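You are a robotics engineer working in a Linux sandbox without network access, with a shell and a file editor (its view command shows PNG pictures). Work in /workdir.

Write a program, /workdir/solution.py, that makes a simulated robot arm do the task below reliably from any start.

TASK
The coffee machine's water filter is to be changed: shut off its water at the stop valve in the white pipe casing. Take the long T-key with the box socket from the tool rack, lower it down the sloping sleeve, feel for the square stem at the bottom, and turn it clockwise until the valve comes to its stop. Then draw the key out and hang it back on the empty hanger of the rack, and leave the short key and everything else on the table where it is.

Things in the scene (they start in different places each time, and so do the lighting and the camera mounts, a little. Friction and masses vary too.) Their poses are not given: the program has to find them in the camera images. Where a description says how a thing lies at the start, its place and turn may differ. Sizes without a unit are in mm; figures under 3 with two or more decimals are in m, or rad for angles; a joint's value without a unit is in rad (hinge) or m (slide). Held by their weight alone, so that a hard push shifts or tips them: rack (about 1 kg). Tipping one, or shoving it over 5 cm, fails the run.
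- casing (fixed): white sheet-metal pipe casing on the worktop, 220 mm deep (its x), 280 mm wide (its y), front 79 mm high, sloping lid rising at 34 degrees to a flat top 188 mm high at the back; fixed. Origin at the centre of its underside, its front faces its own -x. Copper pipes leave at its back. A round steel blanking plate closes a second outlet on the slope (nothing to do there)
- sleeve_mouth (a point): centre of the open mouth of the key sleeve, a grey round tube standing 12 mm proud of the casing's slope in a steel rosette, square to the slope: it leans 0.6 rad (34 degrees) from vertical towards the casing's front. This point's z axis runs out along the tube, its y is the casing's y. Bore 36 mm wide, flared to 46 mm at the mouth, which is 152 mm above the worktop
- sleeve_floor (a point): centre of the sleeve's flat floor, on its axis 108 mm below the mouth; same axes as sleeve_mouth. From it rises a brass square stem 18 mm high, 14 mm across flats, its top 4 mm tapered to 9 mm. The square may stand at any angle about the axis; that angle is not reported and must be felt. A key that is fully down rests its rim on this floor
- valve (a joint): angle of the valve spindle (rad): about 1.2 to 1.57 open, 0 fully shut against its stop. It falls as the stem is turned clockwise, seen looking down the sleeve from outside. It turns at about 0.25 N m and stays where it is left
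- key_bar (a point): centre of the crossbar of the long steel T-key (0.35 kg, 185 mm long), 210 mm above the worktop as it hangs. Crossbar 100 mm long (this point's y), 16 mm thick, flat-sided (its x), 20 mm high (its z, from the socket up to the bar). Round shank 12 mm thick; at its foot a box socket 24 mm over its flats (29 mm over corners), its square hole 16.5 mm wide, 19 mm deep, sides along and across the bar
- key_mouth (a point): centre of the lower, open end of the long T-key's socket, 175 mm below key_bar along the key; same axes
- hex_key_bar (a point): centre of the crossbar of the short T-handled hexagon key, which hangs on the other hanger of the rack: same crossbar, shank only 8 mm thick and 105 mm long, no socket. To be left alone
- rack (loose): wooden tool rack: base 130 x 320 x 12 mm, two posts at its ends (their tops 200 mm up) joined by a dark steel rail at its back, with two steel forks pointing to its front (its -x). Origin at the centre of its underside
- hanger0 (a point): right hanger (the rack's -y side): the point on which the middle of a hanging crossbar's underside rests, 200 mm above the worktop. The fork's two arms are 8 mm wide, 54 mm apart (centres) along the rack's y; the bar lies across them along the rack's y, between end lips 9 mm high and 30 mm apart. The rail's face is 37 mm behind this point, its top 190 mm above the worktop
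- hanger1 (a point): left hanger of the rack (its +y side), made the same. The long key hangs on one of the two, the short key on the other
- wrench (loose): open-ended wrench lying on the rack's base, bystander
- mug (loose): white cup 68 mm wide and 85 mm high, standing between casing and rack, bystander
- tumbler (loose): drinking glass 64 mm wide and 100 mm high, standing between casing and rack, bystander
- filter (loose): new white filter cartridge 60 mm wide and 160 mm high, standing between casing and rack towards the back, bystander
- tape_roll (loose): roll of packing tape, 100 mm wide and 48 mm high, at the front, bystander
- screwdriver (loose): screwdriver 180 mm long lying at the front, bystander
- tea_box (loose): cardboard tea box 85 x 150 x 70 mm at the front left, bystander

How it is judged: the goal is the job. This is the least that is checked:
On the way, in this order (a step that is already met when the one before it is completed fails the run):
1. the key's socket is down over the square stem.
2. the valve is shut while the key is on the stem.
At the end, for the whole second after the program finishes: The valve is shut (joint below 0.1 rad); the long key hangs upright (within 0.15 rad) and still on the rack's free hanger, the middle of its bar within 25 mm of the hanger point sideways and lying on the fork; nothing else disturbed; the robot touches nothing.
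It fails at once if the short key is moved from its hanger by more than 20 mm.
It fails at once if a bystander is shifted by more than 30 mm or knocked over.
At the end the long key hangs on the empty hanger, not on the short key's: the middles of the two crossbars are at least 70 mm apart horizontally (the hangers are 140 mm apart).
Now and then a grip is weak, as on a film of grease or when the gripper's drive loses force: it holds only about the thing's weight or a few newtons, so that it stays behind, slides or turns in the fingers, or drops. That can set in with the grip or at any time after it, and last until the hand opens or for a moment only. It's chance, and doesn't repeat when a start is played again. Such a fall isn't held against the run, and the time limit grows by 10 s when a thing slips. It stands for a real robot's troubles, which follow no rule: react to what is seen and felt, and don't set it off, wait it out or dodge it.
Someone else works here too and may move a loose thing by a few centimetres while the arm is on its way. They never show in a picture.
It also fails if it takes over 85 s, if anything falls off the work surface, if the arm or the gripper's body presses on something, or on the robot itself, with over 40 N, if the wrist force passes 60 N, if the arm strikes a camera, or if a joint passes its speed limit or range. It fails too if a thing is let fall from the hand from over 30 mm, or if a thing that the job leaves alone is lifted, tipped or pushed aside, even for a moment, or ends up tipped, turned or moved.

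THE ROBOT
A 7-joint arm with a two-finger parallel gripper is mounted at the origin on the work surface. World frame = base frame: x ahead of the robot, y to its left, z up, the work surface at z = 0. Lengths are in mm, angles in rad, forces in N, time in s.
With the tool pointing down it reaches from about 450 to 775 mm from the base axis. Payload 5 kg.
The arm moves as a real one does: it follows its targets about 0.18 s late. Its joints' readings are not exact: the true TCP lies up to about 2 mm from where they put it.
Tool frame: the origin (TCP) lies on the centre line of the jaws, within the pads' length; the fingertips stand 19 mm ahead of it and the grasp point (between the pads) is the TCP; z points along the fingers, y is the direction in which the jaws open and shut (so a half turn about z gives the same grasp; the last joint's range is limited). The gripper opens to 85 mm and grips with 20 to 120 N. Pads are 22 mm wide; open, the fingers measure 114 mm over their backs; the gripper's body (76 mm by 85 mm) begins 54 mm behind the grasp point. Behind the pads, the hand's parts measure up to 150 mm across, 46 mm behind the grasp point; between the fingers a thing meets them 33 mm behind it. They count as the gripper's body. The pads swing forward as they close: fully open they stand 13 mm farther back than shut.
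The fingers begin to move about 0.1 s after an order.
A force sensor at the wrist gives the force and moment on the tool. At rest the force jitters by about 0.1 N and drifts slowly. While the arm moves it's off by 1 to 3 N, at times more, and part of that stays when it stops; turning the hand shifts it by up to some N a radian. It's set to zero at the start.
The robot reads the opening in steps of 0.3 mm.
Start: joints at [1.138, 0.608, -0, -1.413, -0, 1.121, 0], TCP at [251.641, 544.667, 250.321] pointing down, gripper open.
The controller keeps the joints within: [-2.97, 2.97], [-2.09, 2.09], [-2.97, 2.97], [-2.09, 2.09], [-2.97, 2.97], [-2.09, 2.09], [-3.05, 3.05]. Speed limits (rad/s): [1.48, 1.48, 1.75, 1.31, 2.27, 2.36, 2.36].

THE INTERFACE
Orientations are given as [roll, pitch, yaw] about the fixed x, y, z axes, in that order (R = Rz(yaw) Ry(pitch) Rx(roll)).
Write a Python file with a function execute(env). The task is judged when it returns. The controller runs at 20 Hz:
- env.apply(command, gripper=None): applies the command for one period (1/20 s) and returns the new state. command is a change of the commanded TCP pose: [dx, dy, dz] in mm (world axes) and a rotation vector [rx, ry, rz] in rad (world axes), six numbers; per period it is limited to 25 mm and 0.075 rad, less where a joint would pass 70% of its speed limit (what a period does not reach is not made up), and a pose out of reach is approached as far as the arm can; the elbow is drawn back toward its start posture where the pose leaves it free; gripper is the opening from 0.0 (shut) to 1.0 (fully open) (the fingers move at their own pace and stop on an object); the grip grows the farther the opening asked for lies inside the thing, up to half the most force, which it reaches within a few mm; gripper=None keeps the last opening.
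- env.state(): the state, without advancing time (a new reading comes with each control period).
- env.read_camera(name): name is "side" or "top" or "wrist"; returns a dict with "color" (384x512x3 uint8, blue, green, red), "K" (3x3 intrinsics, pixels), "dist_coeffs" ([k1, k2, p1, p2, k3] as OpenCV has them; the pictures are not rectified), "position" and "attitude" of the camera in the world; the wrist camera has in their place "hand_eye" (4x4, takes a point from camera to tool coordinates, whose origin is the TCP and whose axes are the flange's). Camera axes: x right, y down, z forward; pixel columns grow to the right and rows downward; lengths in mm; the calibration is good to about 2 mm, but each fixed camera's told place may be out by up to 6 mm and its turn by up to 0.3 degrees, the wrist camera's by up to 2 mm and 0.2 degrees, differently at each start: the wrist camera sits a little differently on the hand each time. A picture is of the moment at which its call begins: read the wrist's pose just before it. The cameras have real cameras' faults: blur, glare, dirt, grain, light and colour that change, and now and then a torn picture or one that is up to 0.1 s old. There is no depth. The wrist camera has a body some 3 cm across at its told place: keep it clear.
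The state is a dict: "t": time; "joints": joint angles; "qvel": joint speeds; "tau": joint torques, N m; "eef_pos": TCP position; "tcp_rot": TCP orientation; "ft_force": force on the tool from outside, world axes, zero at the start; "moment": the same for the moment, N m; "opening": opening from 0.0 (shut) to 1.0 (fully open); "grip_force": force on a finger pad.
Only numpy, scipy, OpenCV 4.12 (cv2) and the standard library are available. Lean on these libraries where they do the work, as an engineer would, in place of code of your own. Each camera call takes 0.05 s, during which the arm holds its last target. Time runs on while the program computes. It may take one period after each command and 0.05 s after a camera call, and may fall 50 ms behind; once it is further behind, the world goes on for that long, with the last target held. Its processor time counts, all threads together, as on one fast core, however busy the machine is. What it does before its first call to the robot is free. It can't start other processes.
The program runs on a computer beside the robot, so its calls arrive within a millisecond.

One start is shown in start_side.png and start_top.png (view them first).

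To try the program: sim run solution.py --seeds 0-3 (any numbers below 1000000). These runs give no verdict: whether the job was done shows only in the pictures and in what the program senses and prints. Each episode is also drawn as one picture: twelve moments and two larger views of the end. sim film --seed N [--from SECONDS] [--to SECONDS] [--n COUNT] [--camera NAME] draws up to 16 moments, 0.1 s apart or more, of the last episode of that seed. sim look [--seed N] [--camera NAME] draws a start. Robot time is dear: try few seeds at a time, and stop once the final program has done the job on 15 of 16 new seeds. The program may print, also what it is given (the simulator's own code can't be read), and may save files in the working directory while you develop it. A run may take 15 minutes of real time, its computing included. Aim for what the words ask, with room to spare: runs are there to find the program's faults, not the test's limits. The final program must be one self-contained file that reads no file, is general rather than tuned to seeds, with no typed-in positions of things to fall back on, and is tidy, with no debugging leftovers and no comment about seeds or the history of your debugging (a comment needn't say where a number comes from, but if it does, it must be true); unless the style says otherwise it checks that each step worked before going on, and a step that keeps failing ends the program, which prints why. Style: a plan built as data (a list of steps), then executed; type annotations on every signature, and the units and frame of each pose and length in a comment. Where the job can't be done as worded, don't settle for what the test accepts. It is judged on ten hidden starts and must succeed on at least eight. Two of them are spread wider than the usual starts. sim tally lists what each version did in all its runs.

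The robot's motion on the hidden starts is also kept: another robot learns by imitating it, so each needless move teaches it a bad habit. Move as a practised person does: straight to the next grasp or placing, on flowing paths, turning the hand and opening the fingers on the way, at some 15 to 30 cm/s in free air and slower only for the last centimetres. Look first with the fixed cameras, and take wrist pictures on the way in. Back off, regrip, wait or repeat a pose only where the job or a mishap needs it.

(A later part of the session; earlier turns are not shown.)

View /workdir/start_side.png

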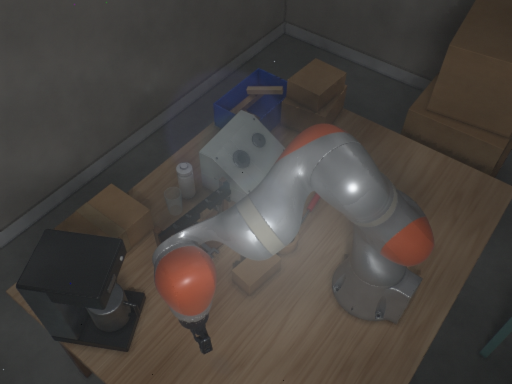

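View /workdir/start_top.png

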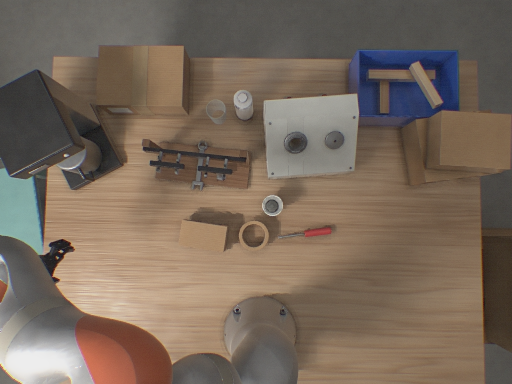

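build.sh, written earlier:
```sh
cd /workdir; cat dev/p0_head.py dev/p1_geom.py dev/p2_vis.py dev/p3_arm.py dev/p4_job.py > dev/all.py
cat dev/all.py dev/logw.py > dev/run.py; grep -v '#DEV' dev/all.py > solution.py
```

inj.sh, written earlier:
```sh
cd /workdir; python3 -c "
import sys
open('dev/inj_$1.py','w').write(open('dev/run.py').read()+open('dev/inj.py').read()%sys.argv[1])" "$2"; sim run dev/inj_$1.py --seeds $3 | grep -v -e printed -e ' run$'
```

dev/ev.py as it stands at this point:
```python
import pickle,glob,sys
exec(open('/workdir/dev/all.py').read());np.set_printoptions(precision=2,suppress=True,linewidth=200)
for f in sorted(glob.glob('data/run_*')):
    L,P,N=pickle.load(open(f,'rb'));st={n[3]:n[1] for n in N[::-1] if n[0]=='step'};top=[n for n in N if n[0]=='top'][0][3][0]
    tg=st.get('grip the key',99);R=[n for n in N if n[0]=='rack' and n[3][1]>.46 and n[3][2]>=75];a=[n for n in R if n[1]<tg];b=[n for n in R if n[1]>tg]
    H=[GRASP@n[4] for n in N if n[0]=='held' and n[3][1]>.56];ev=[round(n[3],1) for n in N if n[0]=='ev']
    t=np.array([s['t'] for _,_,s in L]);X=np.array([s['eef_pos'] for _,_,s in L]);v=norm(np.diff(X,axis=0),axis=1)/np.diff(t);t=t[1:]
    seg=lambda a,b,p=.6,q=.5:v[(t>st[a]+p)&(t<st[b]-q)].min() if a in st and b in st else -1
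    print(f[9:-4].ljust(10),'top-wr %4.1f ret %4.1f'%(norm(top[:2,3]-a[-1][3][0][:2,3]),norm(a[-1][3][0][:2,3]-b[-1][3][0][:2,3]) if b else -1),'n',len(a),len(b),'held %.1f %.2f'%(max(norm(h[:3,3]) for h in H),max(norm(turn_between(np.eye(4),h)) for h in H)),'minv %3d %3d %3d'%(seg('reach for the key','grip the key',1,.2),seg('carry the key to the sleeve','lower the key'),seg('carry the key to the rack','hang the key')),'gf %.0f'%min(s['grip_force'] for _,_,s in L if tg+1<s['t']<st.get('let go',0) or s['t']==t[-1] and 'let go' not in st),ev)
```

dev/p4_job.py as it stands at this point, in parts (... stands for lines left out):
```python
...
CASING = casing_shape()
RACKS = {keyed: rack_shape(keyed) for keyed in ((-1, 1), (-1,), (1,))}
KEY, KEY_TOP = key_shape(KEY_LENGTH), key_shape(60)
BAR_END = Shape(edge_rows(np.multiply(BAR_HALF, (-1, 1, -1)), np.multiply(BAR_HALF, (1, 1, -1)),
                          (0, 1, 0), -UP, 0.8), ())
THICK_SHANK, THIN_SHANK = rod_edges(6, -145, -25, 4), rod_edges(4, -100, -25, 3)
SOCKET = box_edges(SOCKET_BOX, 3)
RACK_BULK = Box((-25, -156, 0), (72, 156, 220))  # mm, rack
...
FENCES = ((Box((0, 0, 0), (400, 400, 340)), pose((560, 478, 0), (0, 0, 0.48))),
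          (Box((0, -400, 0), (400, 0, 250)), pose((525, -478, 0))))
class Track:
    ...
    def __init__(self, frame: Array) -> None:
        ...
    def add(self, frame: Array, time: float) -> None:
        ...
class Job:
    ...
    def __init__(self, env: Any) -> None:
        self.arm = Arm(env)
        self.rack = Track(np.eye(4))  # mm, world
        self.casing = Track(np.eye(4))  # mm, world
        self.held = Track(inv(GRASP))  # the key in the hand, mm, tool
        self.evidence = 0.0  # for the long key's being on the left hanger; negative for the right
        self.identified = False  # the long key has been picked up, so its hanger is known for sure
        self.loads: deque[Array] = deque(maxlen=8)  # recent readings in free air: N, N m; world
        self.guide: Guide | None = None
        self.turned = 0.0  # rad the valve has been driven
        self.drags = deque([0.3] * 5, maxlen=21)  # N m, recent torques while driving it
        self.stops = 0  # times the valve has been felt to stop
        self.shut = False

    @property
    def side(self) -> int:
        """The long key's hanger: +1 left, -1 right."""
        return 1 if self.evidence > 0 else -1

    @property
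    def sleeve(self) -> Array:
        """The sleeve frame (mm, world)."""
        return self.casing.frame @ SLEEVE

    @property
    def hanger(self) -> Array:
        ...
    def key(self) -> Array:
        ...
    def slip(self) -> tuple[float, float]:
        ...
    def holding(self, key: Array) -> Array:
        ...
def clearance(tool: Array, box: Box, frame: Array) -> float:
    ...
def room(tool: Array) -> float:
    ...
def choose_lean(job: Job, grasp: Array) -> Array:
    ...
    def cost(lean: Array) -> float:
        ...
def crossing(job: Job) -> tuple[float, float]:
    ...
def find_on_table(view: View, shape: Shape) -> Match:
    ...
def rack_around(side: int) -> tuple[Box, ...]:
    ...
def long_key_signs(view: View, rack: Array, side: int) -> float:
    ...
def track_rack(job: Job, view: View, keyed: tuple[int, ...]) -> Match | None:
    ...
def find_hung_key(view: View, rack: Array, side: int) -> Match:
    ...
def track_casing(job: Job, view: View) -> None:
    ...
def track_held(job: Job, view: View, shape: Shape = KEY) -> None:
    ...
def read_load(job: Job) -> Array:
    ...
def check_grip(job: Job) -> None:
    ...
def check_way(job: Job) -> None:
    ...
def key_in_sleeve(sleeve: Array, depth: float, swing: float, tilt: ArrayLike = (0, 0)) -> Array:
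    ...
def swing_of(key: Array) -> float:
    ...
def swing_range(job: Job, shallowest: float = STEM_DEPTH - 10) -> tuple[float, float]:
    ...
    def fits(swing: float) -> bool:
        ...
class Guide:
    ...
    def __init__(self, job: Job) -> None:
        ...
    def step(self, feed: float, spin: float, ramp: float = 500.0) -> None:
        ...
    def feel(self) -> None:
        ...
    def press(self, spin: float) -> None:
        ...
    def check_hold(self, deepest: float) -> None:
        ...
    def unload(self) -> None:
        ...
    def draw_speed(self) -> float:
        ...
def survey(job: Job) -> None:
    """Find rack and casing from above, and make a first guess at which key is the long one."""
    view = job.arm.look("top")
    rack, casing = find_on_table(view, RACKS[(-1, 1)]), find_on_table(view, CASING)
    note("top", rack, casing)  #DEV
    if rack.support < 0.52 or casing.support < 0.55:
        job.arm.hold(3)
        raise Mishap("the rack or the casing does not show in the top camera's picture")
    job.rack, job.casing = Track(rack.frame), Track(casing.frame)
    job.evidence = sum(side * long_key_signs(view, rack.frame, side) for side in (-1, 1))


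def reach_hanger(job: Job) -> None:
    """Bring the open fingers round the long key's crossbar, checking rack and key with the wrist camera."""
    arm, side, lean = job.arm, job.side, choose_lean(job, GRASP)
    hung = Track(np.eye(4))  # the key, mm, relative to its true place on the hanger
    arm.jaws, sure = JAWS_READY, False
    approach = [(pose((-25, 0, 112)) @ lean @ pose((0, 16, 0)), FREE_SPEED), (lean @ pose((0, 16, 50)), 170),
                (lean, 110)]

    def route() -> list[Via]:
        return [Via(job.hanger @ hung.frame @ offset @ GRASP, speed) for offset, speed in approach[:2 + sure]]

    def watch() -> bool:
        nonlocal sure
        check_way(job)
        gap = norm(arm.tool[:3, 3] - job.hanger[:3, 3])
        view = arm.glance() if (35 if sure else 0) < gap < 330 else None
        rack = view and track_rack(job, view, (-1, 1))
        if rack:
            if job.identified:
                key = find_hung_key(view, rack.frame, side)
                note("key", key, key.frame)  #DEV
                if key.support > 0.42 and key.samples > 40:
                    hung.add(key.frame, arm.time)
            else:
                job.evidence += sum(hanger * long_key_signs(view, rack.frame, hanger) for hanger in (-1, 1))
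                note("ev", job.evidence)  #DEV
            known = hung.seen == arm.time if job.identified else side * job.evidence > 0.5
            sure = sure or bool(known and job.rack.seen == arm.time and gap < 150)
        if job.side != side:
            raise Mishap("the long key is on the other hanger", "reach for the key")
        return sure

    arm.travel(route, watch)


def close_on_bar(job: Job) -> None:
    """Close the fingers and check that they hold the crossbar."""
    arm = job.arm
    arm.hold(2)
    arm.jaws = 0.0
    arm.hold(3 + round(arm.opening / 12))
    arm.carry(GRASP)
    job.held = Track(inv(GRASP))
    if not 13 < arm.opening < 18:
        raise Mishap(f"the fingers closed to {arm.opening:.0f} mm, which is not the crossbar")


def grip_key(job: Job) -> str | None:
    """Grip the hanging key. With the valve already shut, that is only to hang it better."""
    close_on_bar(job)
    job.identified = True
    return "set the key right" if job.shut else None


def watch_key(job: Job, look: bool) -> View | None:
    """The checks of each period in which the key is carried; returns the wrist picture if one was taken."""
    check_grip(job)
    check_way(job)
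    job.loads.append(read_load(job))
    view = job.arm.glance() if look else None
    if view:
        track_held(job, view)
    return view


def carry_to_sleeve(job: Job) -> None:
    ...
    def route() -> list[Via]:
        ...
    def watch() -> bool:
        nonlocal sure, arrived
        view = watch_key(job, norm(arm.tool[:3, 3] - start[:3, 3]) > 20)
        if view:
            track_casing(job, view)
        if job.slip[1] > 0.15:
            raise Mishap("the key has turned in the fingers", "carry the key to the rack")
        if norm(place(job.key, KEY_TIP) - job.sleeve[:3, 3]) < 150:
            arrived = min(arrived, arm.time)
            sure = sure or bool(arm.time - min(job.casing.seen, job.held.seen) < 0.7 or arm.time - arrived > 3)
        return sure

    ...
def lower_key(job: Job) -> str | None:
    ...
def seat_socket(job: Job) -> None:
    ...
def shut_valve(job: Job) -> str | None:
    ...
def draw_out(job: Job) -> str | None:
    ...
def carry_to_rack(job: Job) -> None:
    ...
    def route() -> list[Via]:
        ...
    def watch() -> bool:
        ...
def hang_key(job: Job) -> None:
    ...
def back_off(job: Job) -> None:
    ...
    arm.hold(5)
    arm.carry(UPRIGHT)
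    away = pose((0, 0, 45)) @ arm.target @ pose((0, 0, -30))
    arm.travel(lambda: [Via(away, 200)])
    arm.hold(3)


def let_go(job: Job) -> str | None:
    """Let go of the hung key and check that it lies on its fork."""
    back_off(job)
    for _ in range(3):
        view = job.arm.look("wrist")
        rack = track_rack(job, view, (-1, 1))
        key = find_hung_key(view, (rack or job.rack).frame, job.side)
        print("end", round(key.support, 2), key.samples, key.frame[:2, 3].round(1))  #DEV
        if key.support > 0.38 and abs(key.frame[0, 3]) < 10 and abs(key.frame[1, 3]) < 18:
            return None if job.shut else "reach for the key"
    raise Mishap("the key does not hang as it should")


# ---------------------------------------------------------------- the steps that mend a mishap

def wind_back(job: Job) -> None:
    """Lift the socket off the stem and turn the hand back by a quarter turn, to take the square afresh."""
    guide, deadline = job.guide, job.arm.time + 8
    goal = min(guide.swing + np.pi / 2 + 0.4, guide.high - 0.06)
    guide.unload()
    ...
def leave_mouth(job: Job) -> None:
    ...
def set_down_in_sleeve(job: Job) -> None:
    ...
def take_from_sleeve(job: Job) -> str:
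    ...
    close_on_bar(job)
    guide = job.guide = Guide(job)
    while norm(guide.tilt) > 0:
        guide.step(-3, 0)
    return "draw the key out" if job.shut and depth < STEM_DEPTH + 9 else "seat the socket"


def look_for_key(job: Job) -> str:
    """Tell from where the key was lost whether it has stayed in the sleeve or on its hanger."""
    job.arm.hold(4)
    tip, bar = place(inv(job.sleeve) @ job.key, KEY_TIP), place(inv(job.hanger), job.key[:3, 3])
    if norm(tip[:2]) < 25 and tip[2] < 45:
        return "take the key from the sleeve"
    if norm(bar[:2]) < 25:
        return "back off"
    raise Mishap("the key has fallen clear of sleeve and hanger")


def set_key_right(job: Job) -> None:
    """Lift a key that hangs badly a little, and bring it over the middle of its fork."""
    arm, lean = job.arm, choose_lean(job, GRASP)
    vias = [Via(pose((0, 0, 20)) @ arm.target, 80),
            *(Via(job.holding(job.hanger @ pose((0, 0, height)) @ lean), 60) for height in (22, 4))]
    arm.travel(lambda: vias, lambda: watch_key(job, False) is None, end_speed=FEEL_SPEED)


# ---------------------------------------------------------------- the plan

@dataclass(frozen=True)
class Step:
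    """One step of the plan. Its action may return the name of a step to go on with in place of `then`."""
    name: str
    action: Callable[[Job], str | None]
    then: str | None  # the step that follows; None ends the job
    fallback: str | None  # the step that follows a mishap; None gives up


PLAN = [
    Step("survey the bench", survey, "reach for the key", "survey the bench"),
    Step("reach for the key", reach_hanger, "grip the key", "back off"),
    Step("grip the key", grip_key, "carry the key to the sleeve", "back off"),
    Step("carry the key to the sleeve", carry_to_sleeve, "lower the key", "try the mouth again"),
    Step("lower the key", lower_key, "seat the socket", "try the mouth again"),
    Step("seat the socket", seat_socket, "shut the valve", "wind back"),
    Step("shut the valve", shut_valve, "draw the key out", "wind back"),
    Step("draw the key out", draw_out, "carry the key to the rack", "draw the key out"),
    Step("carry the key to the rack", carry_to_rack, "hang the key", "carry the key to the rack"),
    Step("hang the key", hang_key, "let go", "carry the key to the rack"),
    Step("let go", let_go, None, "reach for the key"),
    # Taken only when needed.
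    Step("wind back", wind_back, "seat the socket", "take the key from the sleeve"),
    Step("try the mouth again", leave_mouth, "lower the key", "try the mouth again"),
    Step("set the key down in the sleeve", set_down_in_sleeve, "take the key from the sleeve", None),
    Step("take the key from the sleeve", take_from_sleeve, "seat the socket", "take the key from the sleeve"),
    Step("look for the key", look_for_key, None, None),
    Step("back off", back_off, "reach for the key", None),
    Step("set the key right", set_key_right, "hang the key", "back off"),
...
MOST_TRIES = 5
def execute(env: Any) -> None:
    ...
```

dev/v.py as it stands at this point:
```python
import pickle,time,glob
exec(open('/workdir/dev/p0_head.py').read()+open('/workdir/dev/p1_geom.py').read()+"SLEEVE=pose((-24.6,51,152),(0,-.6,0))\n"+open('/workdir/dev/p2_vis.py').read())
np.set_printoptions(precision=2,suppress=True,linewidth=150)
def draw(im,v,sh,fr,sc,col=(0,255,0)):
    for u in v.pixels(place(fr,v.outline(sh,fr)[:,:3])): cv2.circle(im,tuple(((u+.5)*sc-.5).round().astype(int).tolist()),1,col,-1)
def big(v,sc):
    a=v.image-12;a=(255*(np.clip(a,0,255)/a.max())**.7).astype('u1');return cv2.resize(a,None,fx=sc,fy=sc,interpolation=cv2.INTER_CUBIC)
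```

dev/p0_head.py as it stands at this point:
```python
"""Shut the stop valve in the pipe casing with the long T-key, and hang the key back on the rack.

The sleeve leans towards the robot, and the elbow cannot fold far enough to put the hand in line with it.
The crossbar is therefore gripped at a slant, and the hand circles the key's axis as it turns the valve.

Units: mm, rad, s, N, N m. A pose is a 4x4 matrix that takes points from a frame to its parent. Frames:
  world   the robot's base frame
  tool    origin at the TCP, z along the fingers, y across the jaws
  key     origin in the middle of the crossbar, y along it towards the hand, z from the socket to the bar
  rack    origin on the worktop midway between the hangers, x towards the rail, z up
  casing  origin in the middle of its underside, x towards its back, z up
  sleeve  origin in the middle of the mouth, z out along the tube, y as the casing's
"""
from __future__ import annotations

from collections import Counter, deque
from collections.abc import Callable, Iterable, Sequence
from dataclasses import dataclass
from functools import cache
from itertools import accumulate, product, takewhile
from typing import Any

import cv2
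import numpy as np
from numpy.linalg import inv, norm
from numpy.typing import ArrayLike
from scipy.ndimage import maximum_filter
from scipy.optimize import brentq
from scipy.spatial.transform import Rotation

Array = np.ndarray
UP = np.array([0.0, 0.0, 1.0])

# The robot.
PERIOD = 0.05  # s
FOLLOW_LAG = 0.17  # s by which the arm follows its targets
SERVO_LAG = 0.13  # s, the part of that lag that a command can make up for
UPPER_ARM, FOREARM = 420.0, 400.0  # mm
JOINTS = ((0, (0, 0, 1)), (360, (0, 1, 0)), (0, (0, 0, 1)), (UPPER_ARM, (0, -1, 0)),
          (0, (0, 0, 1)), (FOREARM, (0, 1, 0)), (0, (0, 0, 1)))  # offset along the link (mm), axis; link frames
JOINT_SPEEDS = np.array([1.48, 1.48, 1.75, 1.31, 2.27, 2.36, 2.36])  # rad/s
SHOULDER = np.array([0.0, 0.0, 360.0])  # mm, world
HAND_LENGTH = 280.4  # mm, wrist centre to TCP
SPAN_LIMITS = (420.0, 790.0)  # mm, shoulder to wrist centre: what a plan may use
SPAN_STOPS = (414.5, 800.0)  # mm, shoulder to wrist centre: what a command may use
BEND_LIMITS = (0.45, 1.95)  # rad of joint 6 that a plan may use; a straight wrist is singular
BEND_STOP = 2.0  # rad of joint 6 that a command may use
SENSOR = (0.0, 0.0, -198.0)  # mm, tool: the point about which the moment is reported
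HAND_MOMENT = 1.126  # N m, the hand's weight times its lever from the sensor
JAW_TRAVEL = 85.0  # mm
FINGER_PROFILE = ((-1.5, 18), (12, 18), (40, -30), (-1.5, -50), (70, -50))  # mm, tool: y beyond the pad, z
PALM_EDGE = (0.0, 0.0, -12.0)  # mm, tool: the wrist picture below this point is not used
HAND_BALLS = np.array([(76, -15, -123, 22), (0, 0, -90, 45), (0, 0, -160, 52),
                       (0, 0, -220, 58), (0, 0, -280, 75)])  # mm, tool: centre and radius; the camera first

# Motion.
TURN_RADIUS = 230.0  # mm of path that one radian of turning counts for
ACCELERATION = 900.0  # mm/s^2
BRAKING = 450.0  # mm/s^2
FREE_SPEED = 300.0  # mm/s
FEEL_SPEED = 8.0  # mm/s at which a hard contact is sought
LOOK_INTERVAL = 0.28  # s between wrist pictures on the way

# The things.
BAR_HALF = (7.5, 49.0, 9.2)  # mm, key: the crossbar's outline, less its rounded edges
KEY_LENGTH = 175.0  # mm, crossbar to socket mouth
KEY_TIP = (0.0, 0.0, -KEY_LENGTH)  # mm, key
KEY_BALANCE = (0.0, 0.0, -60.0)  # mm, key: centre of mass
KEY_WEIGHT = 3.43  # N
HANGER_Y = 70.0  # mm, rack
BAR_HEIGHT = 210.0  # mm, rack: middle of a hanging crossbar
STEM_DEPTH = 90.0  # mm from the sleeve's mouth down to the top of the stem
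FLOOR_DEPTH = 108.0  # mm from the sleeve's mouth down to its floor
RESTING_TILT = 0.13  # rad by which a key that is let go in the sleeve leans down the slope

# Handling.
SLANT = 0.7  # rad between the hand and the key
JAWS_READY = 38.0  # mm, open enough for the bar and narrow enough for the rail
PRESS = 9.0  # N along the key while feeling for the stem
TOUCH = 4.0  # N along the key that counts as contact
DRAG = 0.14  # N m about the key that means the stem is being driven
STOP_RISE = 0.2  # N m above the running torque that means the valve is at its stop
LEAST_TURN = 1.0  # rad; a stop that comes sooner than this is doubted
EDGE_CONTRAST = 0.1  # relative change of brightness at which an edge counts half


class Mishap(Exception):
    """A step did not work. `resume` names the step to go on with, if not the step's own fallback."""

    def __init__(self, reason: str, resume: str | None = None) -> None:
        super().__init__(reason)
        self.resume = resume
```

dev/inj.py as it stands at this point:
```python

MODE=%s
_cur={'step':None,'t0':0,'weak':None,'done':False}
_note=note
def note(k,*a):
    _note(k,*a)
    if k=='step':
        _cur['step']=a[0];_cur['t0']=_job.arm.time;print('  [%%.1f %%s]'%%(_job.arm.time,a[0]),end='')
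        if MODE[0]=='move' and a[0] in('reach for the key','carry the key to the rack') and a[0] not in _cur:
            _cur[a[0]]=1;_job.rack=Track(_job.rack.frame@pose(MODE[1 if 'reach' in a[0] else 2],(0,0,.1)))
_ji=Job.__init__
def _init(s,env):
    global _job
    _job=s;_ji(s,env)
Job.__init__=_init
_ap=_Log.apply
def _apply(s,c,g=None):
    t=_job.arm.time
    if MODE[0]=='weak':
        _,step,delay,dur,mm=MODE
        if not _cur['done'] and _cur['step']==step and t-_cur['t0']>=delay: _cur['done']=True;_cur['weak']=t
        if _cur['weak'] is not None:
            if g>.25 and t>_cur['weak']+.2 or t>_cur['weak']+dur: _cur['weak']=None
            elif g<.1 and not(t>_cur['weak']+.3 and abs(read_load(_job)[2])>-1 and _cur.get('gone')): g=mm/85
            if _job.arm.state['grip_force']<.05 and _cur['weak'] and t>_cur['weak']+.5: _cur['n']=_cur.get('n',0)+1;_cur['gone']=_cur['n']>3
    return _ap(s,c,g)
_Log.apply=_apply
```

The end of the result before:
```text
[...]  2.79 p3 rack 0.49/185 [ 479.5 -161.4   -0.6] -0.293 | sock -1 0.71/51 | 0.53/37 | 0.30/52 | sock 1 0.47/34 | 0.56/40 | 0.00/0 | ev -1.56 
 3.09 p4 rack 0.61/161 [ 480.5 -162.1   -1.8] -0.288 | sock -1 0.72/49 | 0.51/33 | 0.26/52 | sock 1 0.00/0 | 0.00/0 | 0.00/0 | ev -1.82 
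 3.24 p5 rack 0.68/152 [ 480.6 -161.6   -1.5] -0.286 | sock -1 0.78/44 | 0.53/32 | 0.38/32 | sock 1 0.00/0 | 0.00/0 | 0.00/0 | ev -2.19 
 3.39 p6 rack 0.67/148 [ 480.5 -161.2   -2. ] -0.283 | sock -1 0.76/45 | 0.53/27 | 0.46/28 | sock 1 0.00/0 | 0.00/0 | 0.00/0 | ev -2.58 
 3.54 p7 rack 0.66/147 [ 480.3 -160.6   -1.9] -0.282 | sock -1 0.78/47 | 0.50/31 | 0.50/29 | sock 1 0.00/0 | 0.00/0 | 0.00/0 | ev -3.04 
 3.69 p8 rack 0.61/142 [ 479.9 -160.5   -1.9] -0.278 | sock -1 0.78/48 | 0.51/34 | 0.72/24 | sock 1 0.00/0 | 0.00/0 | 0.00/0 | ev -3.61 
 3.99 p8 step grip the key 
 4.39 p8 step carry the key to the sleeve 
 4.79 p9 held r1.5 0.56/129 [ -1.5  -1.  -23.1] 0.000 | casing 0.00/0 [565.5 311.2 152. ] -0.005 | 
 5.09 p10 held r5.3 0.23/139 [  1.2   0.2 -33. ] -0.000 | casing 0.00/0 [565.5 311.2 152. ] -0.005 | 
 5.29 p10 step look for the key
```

```bash
cd /workdir && python3 - <<'E'
import pickle,glob,os
exec(open('/workdir/dev/all.py').read());np.set_printoptions(precision=2,suppress=True,linewidth=220)
fs=sorted(glob.glob('data/run_*'),key=os.path.getmtime)
for f in fs:
    L,P,N=pickle.load(open(f,'rb'));st={n[3]:n[1] for n in N[::-1] if n[0]=='step'}
    ev=[n[3] for n in N if n[0]=='ev']
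    if not ev: continue
    s=np.sign(ev[-1]);S=[n for n in N if n[0]=='sock']
    out=[]
    for a,b in list(zip(S[::2],S[1::2]))[:4]:
        t,o=(a,b) if a[3]==s else (b,a)
        g=lambda n:'%5.2f/%-2d'%n[6][1:]
        d=lambda n:(n[4][1]-n[5][1]+.08) if min(n[4][2],n[5][2])>=20 else 0
        out.append('%s%s d%5.2f%5.2f'%(g(t),g(o),d(t),d(o)))
    print(f[9:-4].ljust(10),'%2d'%s,' | '.join(out))
E
```

```text
248_12954  -1  0.91/20 0.03/19 d 0.00 0.00 |  0.41/52 0.00/0  d 0.23 0.00 |  0.38/32 0.00/0  d 0.31 0.00 |  0.39/23 0.00/0  d 0.22 0.00
156_13042   1  0.80/34 0.24/37 d 0.00 0.00 |  0.64/52 0.10/52 d 0.00 0.00 |  0.44/52 0.17/42 d 0.41-0.17 |  0.29/52 0.23/40 d 0.33-0.41
333_13048   1  0.53/28 0.73/17 d 0.00 0.00 |  0.00/0  0.00/0  d 0.00 0.00 |  0.00/9  0.00/0  d 0.00 0.00 |  0.69/17 0.00/0  d 0.35 0.00
66_13098    1  0.62/47 0.11/38 d 0.02 0.14 |  0.38/52 0.08/52 d 0.37 0.00 |  0.20/52 0.07/47 d 0.30-0.37 |  0.32/25 0.35/19 d 0.28 0.00
82_13101    1  0.60/38 0.33/21 d 0.00 0.00 |  0.47/52 0.00/0  d 0.54 0.00 |  0.53/52 0.27/52 d 0.52 0.00 |  0.52/52 0.21/52 d 0.50-0.21
135_13062  -1  0.71/41 0.05/52 d-0.02-0.01 |  0.35/52 0.00/0  d 0.56 0.00 |  0.32/52 0.00/0  d 0.32 0.00 |  0.37/32 0.00/0  d 0.20 0.00
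230_12927  -1  0.76/29 0.33/23 d 0.00 0.00 |  0.44/12 0.30/52 d 0.00-0.28 |  0.63/46 0.31/52 d 0.00-0.27 |  0.59/43 0.45/26 d 0.45-0.27
159_12970  -1  0.47/30 0.21/25 d 0.00 0.00 |  0.79/38 0.35/52 d 0.00-0.23 |  0.62/52 0.30/52 d 0.16-0.20 |  0.37/42 0.00/0  d 0.37-0.29
165_13057  -1  0.44/32 0.04/20 d 0.00 0.00 |  0.51/40 0.37/52 d 0.00-0.34 |  0.65/34 0.25/52 d 0.00-0.23 |  0.68/37 0.00/11 d 0.41-0.17
203_13048   1  0.78/24 0.07/23 d 0.00 0.00 |  0.00/0  0.00/0  d 0.00 0.00 |  0.00/5  0.00/0  d 0.00 0.00 |  0.43/18 0.00/0  d 0.50 0.00
281_12897  -1  0.71/25 0.03/21 d 0.00 0.00 |  0.41/52 0.00/0  d 0.36 0.00 |  0.52/26 0.00/0  d 0.09 0.00 |  0.59/24 0.00/0  d 0.40 0.00
-64_13017  -1  0.63/35 0.19/22 d 0.00 0.00 |  0.78/48 0.27/52 d 0.00-0.28 |  0.73/39 0.15/52 d 0.27-0.35 |  0.60/39 0.00/11 d 0.31-0.31
-10_13027   1  0.74/30 0.24/43 d 0.03 0.05 |  0.53/52 0.23/46 d 0.45-0.36 |  0.38/28 0.47/17 d 0.37 0.00 |  0.50/42 0.38/16 d 0.38 0.00
86_12985    1  0.84/40 0.17/48 d 0.17-0.07 |  0.58/52 0.29/25 d 0.42 0.00 |  0.35/52 0.26/52 d 0.23 0.00 |  0.31/52 0.16/48 d 0.27-0.26
332_13057  -1  0.40/28 0.08/18 d 0.00 0.00 |  0.32/34 0.26/52 d 0.00-0.21 |  0.37/52 0.21/52 d 0.04-0.17 |  0.30/42 0.00/4  d 0.39 0.03
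41_12768    1  0.76/23 0.12/29 d 0.00 0.00 |  0.62/52 0.10/52 d 0.45 0.00 |  0.66/52 0.37/38 d 0.29 0.00 |  0.40/52 0.14/40 d 0.22-0.40
360_12923  -1  0.79/32 0.28/32 d 0.00 0.00 |  0.56/33 0.11/52 d 0.00-0.27 |  0.48/52 0.18/52 d 0.10-0.28 |  0.30/52 0.00/0  d 0.26-0.01
11_13070   -1  0.80/33 0.10/33 d 0.00 0.00 |  0.57/52 0.25/52 d 0.00-0.29 |  0.51/52 0.21/30 d 0.47-0.12 |  0.40/52 0.00/0  d 0.44 0.00
325_12894  -1  0.12/19 0.26/24 d 0.00 0.00 |  0.24/28 0.00/0  d-0.00 0.00 |  0.00/10 0.00/0  d 0.00 0.00 |  0.00/0  0.00/0  d 0.00 0.00
```

```bash
cd /workdir && python3 - <<'E'
exec(open('dev/ed.py').read()); R=F('p4_job.py')
R('''        self.evidence = 0.0  # for the long key's being on the left hanger; negative for the right
''','''        self.side = 1  # the hanger taken to be the long key's: +1 left, -1 right
        self.evidence = 0.0  # for the long key's being on the left hanger; negative for the right
''')
R('''    @property
    def side(self) -> int:
        """The long key's hanger: +1 left, -1 right."""
        return 1 if self.evidence > 0 else -1

''','')
R('''for side in (-1, 1))


def reach_hanger''','''for side in (-1, 1))
    job.side = 1 if job.evidence > 0 else -1


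def reach_hanger''')
R('''                (lean, 110)]

    def route() -> list[Via]:
        return [Via(job.hanger @ hung.frame @ offset @ GRASP, speed) for offset, speed in approach[:2 + sure]]
''','''                (lean, 110)]  # key poses (mm) relative to the hanging key, and speeds (mm/s)
    near = norm(place(inv(job.hanger), arm.tool[:3, 3])[:2]) < 50

    def route() -> list[Via]:
        return [Via(job.hanger @ hung.frame @ offset @ GRASP, speed) for offset, speed in approach[int(near):2 + sure]]
''')
R('''        if job.side != side:
            raise''','''        if side * job.evidence < -0.2:
            job.side = -side
            raise''')
R('''    arm.hold(3 + round(arm.opening / 12))
    arm.carry(GRASP)
    job.held = Track(inv(GRASP))
    if not 13 < arm.opening < 18:
        raise Mishap(f"the fingers closed to {arm.opening:.0f} mm, which is not the crossbar")
''','''    arm.hold(3 + round(arm.opening / 12))
    for _ in range(5):
        if arm.state["grip_force"] < FIRM_GRIP:
            arm.hold()
    arm.carry(GRASP)
    job.held = Track(inv(GRASP))
    if not 13 < arm.opening < 18:
        raise Mishap(f"the fingers closed to {arm.opening:.0f} mm, which is not the crossbar")
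    if arm.state["grip_force"] < FIRM_GRIP:
        raise Mishap("the grip is weak")
''')
R('''        if job.slip[1] > 0.15:
            raise Mishap("the key has turned in the fingers", "carry the key to the rack")
''','''        over_fork = norm(arm.target[:2, 3] - start[:2, 3]) < 10
        if over_fork and (job.slip[0] > 7 or max(job.grips) < FIRM_GRIP):
            raise Mishap("the key is not held fast", "bring the key over its fork")
        if job.slip[1] > 0.15:
            raise Mishap("the key has turned in the fingers", "carry the key to the rack")
''')
R('''    job.loads.append(read_load(job))
''','''    job.loads.append(read_load(job))
    job.grips.append(job.arm.state["grip_force"])
''')
R('''        self.guide: Guide''','''        self.grips: deque[float] = deque(maxlen=4)  # N, recent forces on a pad
        self.guide: Guide''')
R.between('def let_go','# ---------------------------------------------------------------- the steps that mend','''def check_hanger(job: Job) -> str | None:
    """See that the key lies on its fork; it is taken again if it hangs badly or the valve is still open."""
    for _ in range(3):
        view = job.arm.look("wrist")
        rack = track_rack(job, view, (-1, 1))
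        key = find_hung_key(view, (rack or job.rack).frame, job.side)
        print("end", round(key.support, 2), key.samples, key.frame[:2, 3].round(1))  #DEV
        if key.support > 0.38 and abs(key.frame[0, 3]) < 10 and abs(key.frame[1, 3]) < 18:
            return None if job.shut else "reach for the key"
    raise Mishap("the key does not hang as it should")


''')
R.between('def look_for_key','# ---------------------------------------------------------------- the plan','''def look_for_key(job: Job) -> str:
    """Tell from where the key was lost whether it has stayed in the sleeve or on its hanger."""
    arm = job.arm
    tip, bar = place(inv(job.sleeve) @ job.key, KEY_TIP), place(inv(job.hanger), job.key[:3, 3])
    arm.hold(4)
    if norm(tip[:2]) < 35 and tip[2] < 60:
        return "take the key from the sleeve"
    if norm(bar[:2]) > 80:
        raise Mishap("the key has fallen clear of sleeve and hanger")
    arm.jaws = JAWS_READY
    arm.carry(UPRIGHT)
    above = job.hanger @ choose_lean(job, GRASP) @ pose((0, 19, 68)) @ GRASP
    arm.travel(lambda: [Via(above, 200)])
    arm.hold(3)
    return "check the hanger"


def bring_over_fork(job: Job) -> None:
    """Bring a key whose shank is between the fork's arms over their middle, and down to just above them."""
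    arm, lean = job.arm, choose_lean(job, inv(job.held.frame))
    arm.hold(3)
    lift = max(BAR_HEIGHT + 20 - job.key[2, 3], 0)
    vias = [Via(pose(lift * UP) @ arm.target, 80),
            *(Via(job.holding(job.hanger @ pose((0, 0, height)) @ lean), speed) for height, speed in ((20, 150), (4, 60)))]
    arm.travel(lambda: vias, lambda: watch_key(job, False) is None, end_speed=FEEL_SPEED)


''')
R('"set the key right" if','"bring the key over its fork" if')
R('''Step("set the key right", set_key_right, "hang the key", "back off")''','''Step("bring the key over its fork", bring_over_fork, "hang the key", "let go")''')
R('''    Step("let go", let_go, None, "reach for the key"),
''','''    Step("let go", back_off, "check the hanger", None),
    Step("check the hanger", check_hanger, None, "reach for the key"),
''')
R=F('p0_head.py')
R('''PRESS = 9.0''','''FIRM_GRIP = 20.0  # N on a pad below which the grip is not trusted
PRESS = 9.0''')
E
cat > dev/inj.py <<'E'

MODE=%s
_cur={'step':None,'t0':0,'weak':None,'done':False,'n':0}
_note=note
def note(k,*a):
    _note(k,*a)
    if k=='step':
        _cur['step']=a[0];_cur['t0']=_job.arm.time;print('  [%%.1f %%s]'%%(_job.arm.time,a[0]),end='')
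        if MODE[0]=='move' and a[0] in('reach for the key','carry the key to the rack') and a[0] not in _cur:
            _cur[a[0]]=1;_job.rack=Track(_job.rack.frame@pose(MODE[1 if 'reach' in a[0] else 2],(0,0,.1)))
_ji=Job.__init__
def _init(s,env):
    global _job
    _job=s;_ji(s,env)
Job.__init__=_init
_ap=_Log.apply
def _apply(s,c,g=None):
    # servo the jaw order so that the pad force sits at the wanted few newtons; optionally hide that from the program
    t=_job.arm.time
    if MODE[0]=='weak':
        _,step,delay,dur,force,hide=MODE
        if not _cur['done'] and _cur['step']==step and t-_cur['t0']>=delay: _cur['done']=True;_cur['weak']=t;_cur['mm']=15.76
        if _cur['weak'] is not None:
            gf=s.L[-1][2]['grip_force']
            if g>.25 and t>_cur['weak']+.2 or t>_cur['weak']+dur or _cur['n']>=2: _cur['weak']=None
            elif g<.1:
                if t>_cur['weak']+.25: _cur['mm']+=np.clip((gf-force)*.002,-.01,.02)
                g=_cur['mm']/85
                _cur['n']=_cur['n']+1 if gf<.05 and t>_cur['weak']+.3 else 0
    st=_ap(s,c,g)
    if MODE[0]=='weak' and MODE[5] and _cur['weak'] is not None: st=dict(st,grip_force=58.)
    return st
_Log.apply=_apply
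E
sh dev/build.sh
(sh dev/inj.sh a "('weak','carry the key to the sleeve',0,99,2.5,True)" 24 > o_a.txt &
sh dev/inj.sh b "('weak','lower the key',0.6,99,4,True)" 26 > o_b.txt &
sh dev/inj.sh c "('weak','draw the key out',0.3,99,3,True)" 27 > o_c.txt & wait); tail -n 30 o_?.txt
```

```text
==> o_a.txt <==
seed 24: ran (19.03 s, 1.08 s of it while the program computed)
  peaks (forces smoothed over 0.04 s; joint_speed as a share of its limit): {'wrist_N': 9.01, 'joint_speed': 0.37}
      [0.0 survey the bench]  [0.0 reach for the key]  [4.0 grip the key]  [4.4 carry the key to the sleeve]  [11.4 lower the key]14.6 s, lower the key: the key slipped out of the fingers. Next: look for the key.
      [14.6 look for the key]  [14.8 take the key from the sleeve]in sleeve 0.2838435173034668 99 [-21.86441458  -3.77108464  83.24887025] 2.187151296334523 1.5400555450097821
    15.6 s, take the key from the sleeve: the key does not show in the sleeve. Next: take the key from the sleeve.
      [15.6 take the key from the sleeve]in sleeve 0.2842802107334137 99 [-21.0903779   -3.56708117  83.32565623] 2.2452500014862755 1.5402458648570099
    16.1 s, take the key from the sleeve: the key does not show in the sleeve. Next: take the key from the sleeve.
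      [16.1 take the key from the sleeve]in sleeve 0.2771953046321869 99 [-21.28054677  -3.71311757  83.29324983] 2.247549139813214 1.540090529898836
    16.6 s, take the key from the sleeve: the key does not show in the sleeve. Next: take the key from the sleeve.
      [16.6 take the key from the sleeve]in sleeve 0.27572688460350037 99 [-21.26683275  -3.69726704  83.30309621] 2.249297710521353 1.5401026319496687
    17.1 s, take the key from the sleeve: the key does not show in the sleeve. Next: take the key from the sleeve.
      [17.1 take the key from the sleeve]in sleeve 0.2880243957042694 99 [-21.26082319  -3.72981947  83.26696918] 2.251117496890321 1.540100397945684
    17.6 s, take the key from the sleeve: the key does not show in the sleeve. Next: take the key from the sleeve.
    Giving up: 'take the key from the sleeve' has been tried 5 times.
    LOG 360_12923
seed 24 drawn, picture: /workdir/pics/film_68_24.png

==> o_b.txt <==
seed 26: ran (30.83 s, 1.33 s of it while the program computed)
  peaks (forces smoothed over 0.04 s; joint_speed as a share of its limit): {'wrist_N': 18.23, 'joint_speed': 0.52}
      [0.0 survey the bench]  [0.0 reach for the key]  [2.6 grip the key]  [3.0 carry the key to the sleeve]  [6.8 lower the key]  [8.5 seat the socket]  [14.2 shut the valve]turned 1.39 -1.64 -1.8 109.4
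      [16.6 draw the key out]17.6 s, draw the key out: the key slipped out of the fingers. Next: look for the key.
      [17.6 look for the key]  [17.8 take the key from the sleeve]in sleeve 0.5352132320404053 94 [-20.01616103   3.63386102  68.15879677] -1.2491558032378889 -1.4329093998474058
      [20.2 seat the socket]  [21.1 shut the valve]turned 1.44 -1.6 -1.8 106.5
      [21.6 draw the key out]  [23.1 carry the key to the rack]  [28.1 hang the key]rest 215.16228833232526
      [28.4 let go]  [29.4 check the hanger]end 0.71 144 [-0.5 12.6]
    The valve is shut and the key hangs on its hanger.
    LOG 289_13086
seed 26 drawn, picture: /workdir/pics/film_69_26.png

==> o_c.txt <==
seed 27: stopped at 69.78 s: the program stopped with an error, or used up its computing time (69.78 s, 0.23 s of it while the program computed)
  peaks (forces smoothed over 0.04 s; joint_speed as a share of its limit): {'wrist_N': 30.07, 'joint_speed': 0.62}
    Traceback (most recent call last):
      File "/workdir/dev/inj_c.py", line 1343, in execute
        _pk.dump((_LG.L,_LG.P,_LG.notes),open('/workdir/data/run_%s.pkl'%tag,'wb'));print('LOG',tag)
        ~~~~~~~~^^^^^^^^^^^^^^^^^^^^^^^^^^^^^^^^^^^^^^^^^^^^^^^^^^^^^^^^^^^^^^^^^^^
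    OSError: [Errno 27] File too large
      [0.0 survey the bench]  [0.0 reach for the key]  [4.0 grip the key]  [4.4 carry the key to the sleeve]  [8.3 lower the key]  [10.1 seat the socket]  [14.9 shut the valve]  [17.1 wind back]  [19.8 seat the socket]  [24.1 shut the valve]turned 1.57 0.07 -1.44 108.9
      [24.5 draw the key out]  [26.0 carry the key to the rack]28.4 s, carry the key to the rack: the key slipped out of the fingers. Next: look for the key.
      [28.4 look for the key]  [29.6 check the hanger]end 0.21 121 [0.6 9.8]
    end 0.21 134 [0.8 6.4]
    end 0.21 123 [ 1.  10.9]
    29.7 s, check the hanger: the key does not hang as it should. Next: reach for the key.
      [29.7 reach for the key]38.7 s, reach for the key: the wrist camera did not confirm the place in time. Next: back off.
      [38.7 back off]  [39.7 reach for the key]48.7 s, reach for the key: the wrist camera did not confirm the place in time. Next: back off.
      [48.7 back off]  [49.7 reach for the key]58.7 s, reach for the key: the wrist camera did not confirm the place in time. Next: back off.
      [58.7 back off]  [59.7 reach for the key]68.7 s, reach for the key: the wrist camera did not confirm the place in time. Next: back off.
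      [68.7 back off]Giving up: 'reach for the key' has been tried 5 times.
seed 27 drawn, picture: /workdir/pics/film_70_27.png
```

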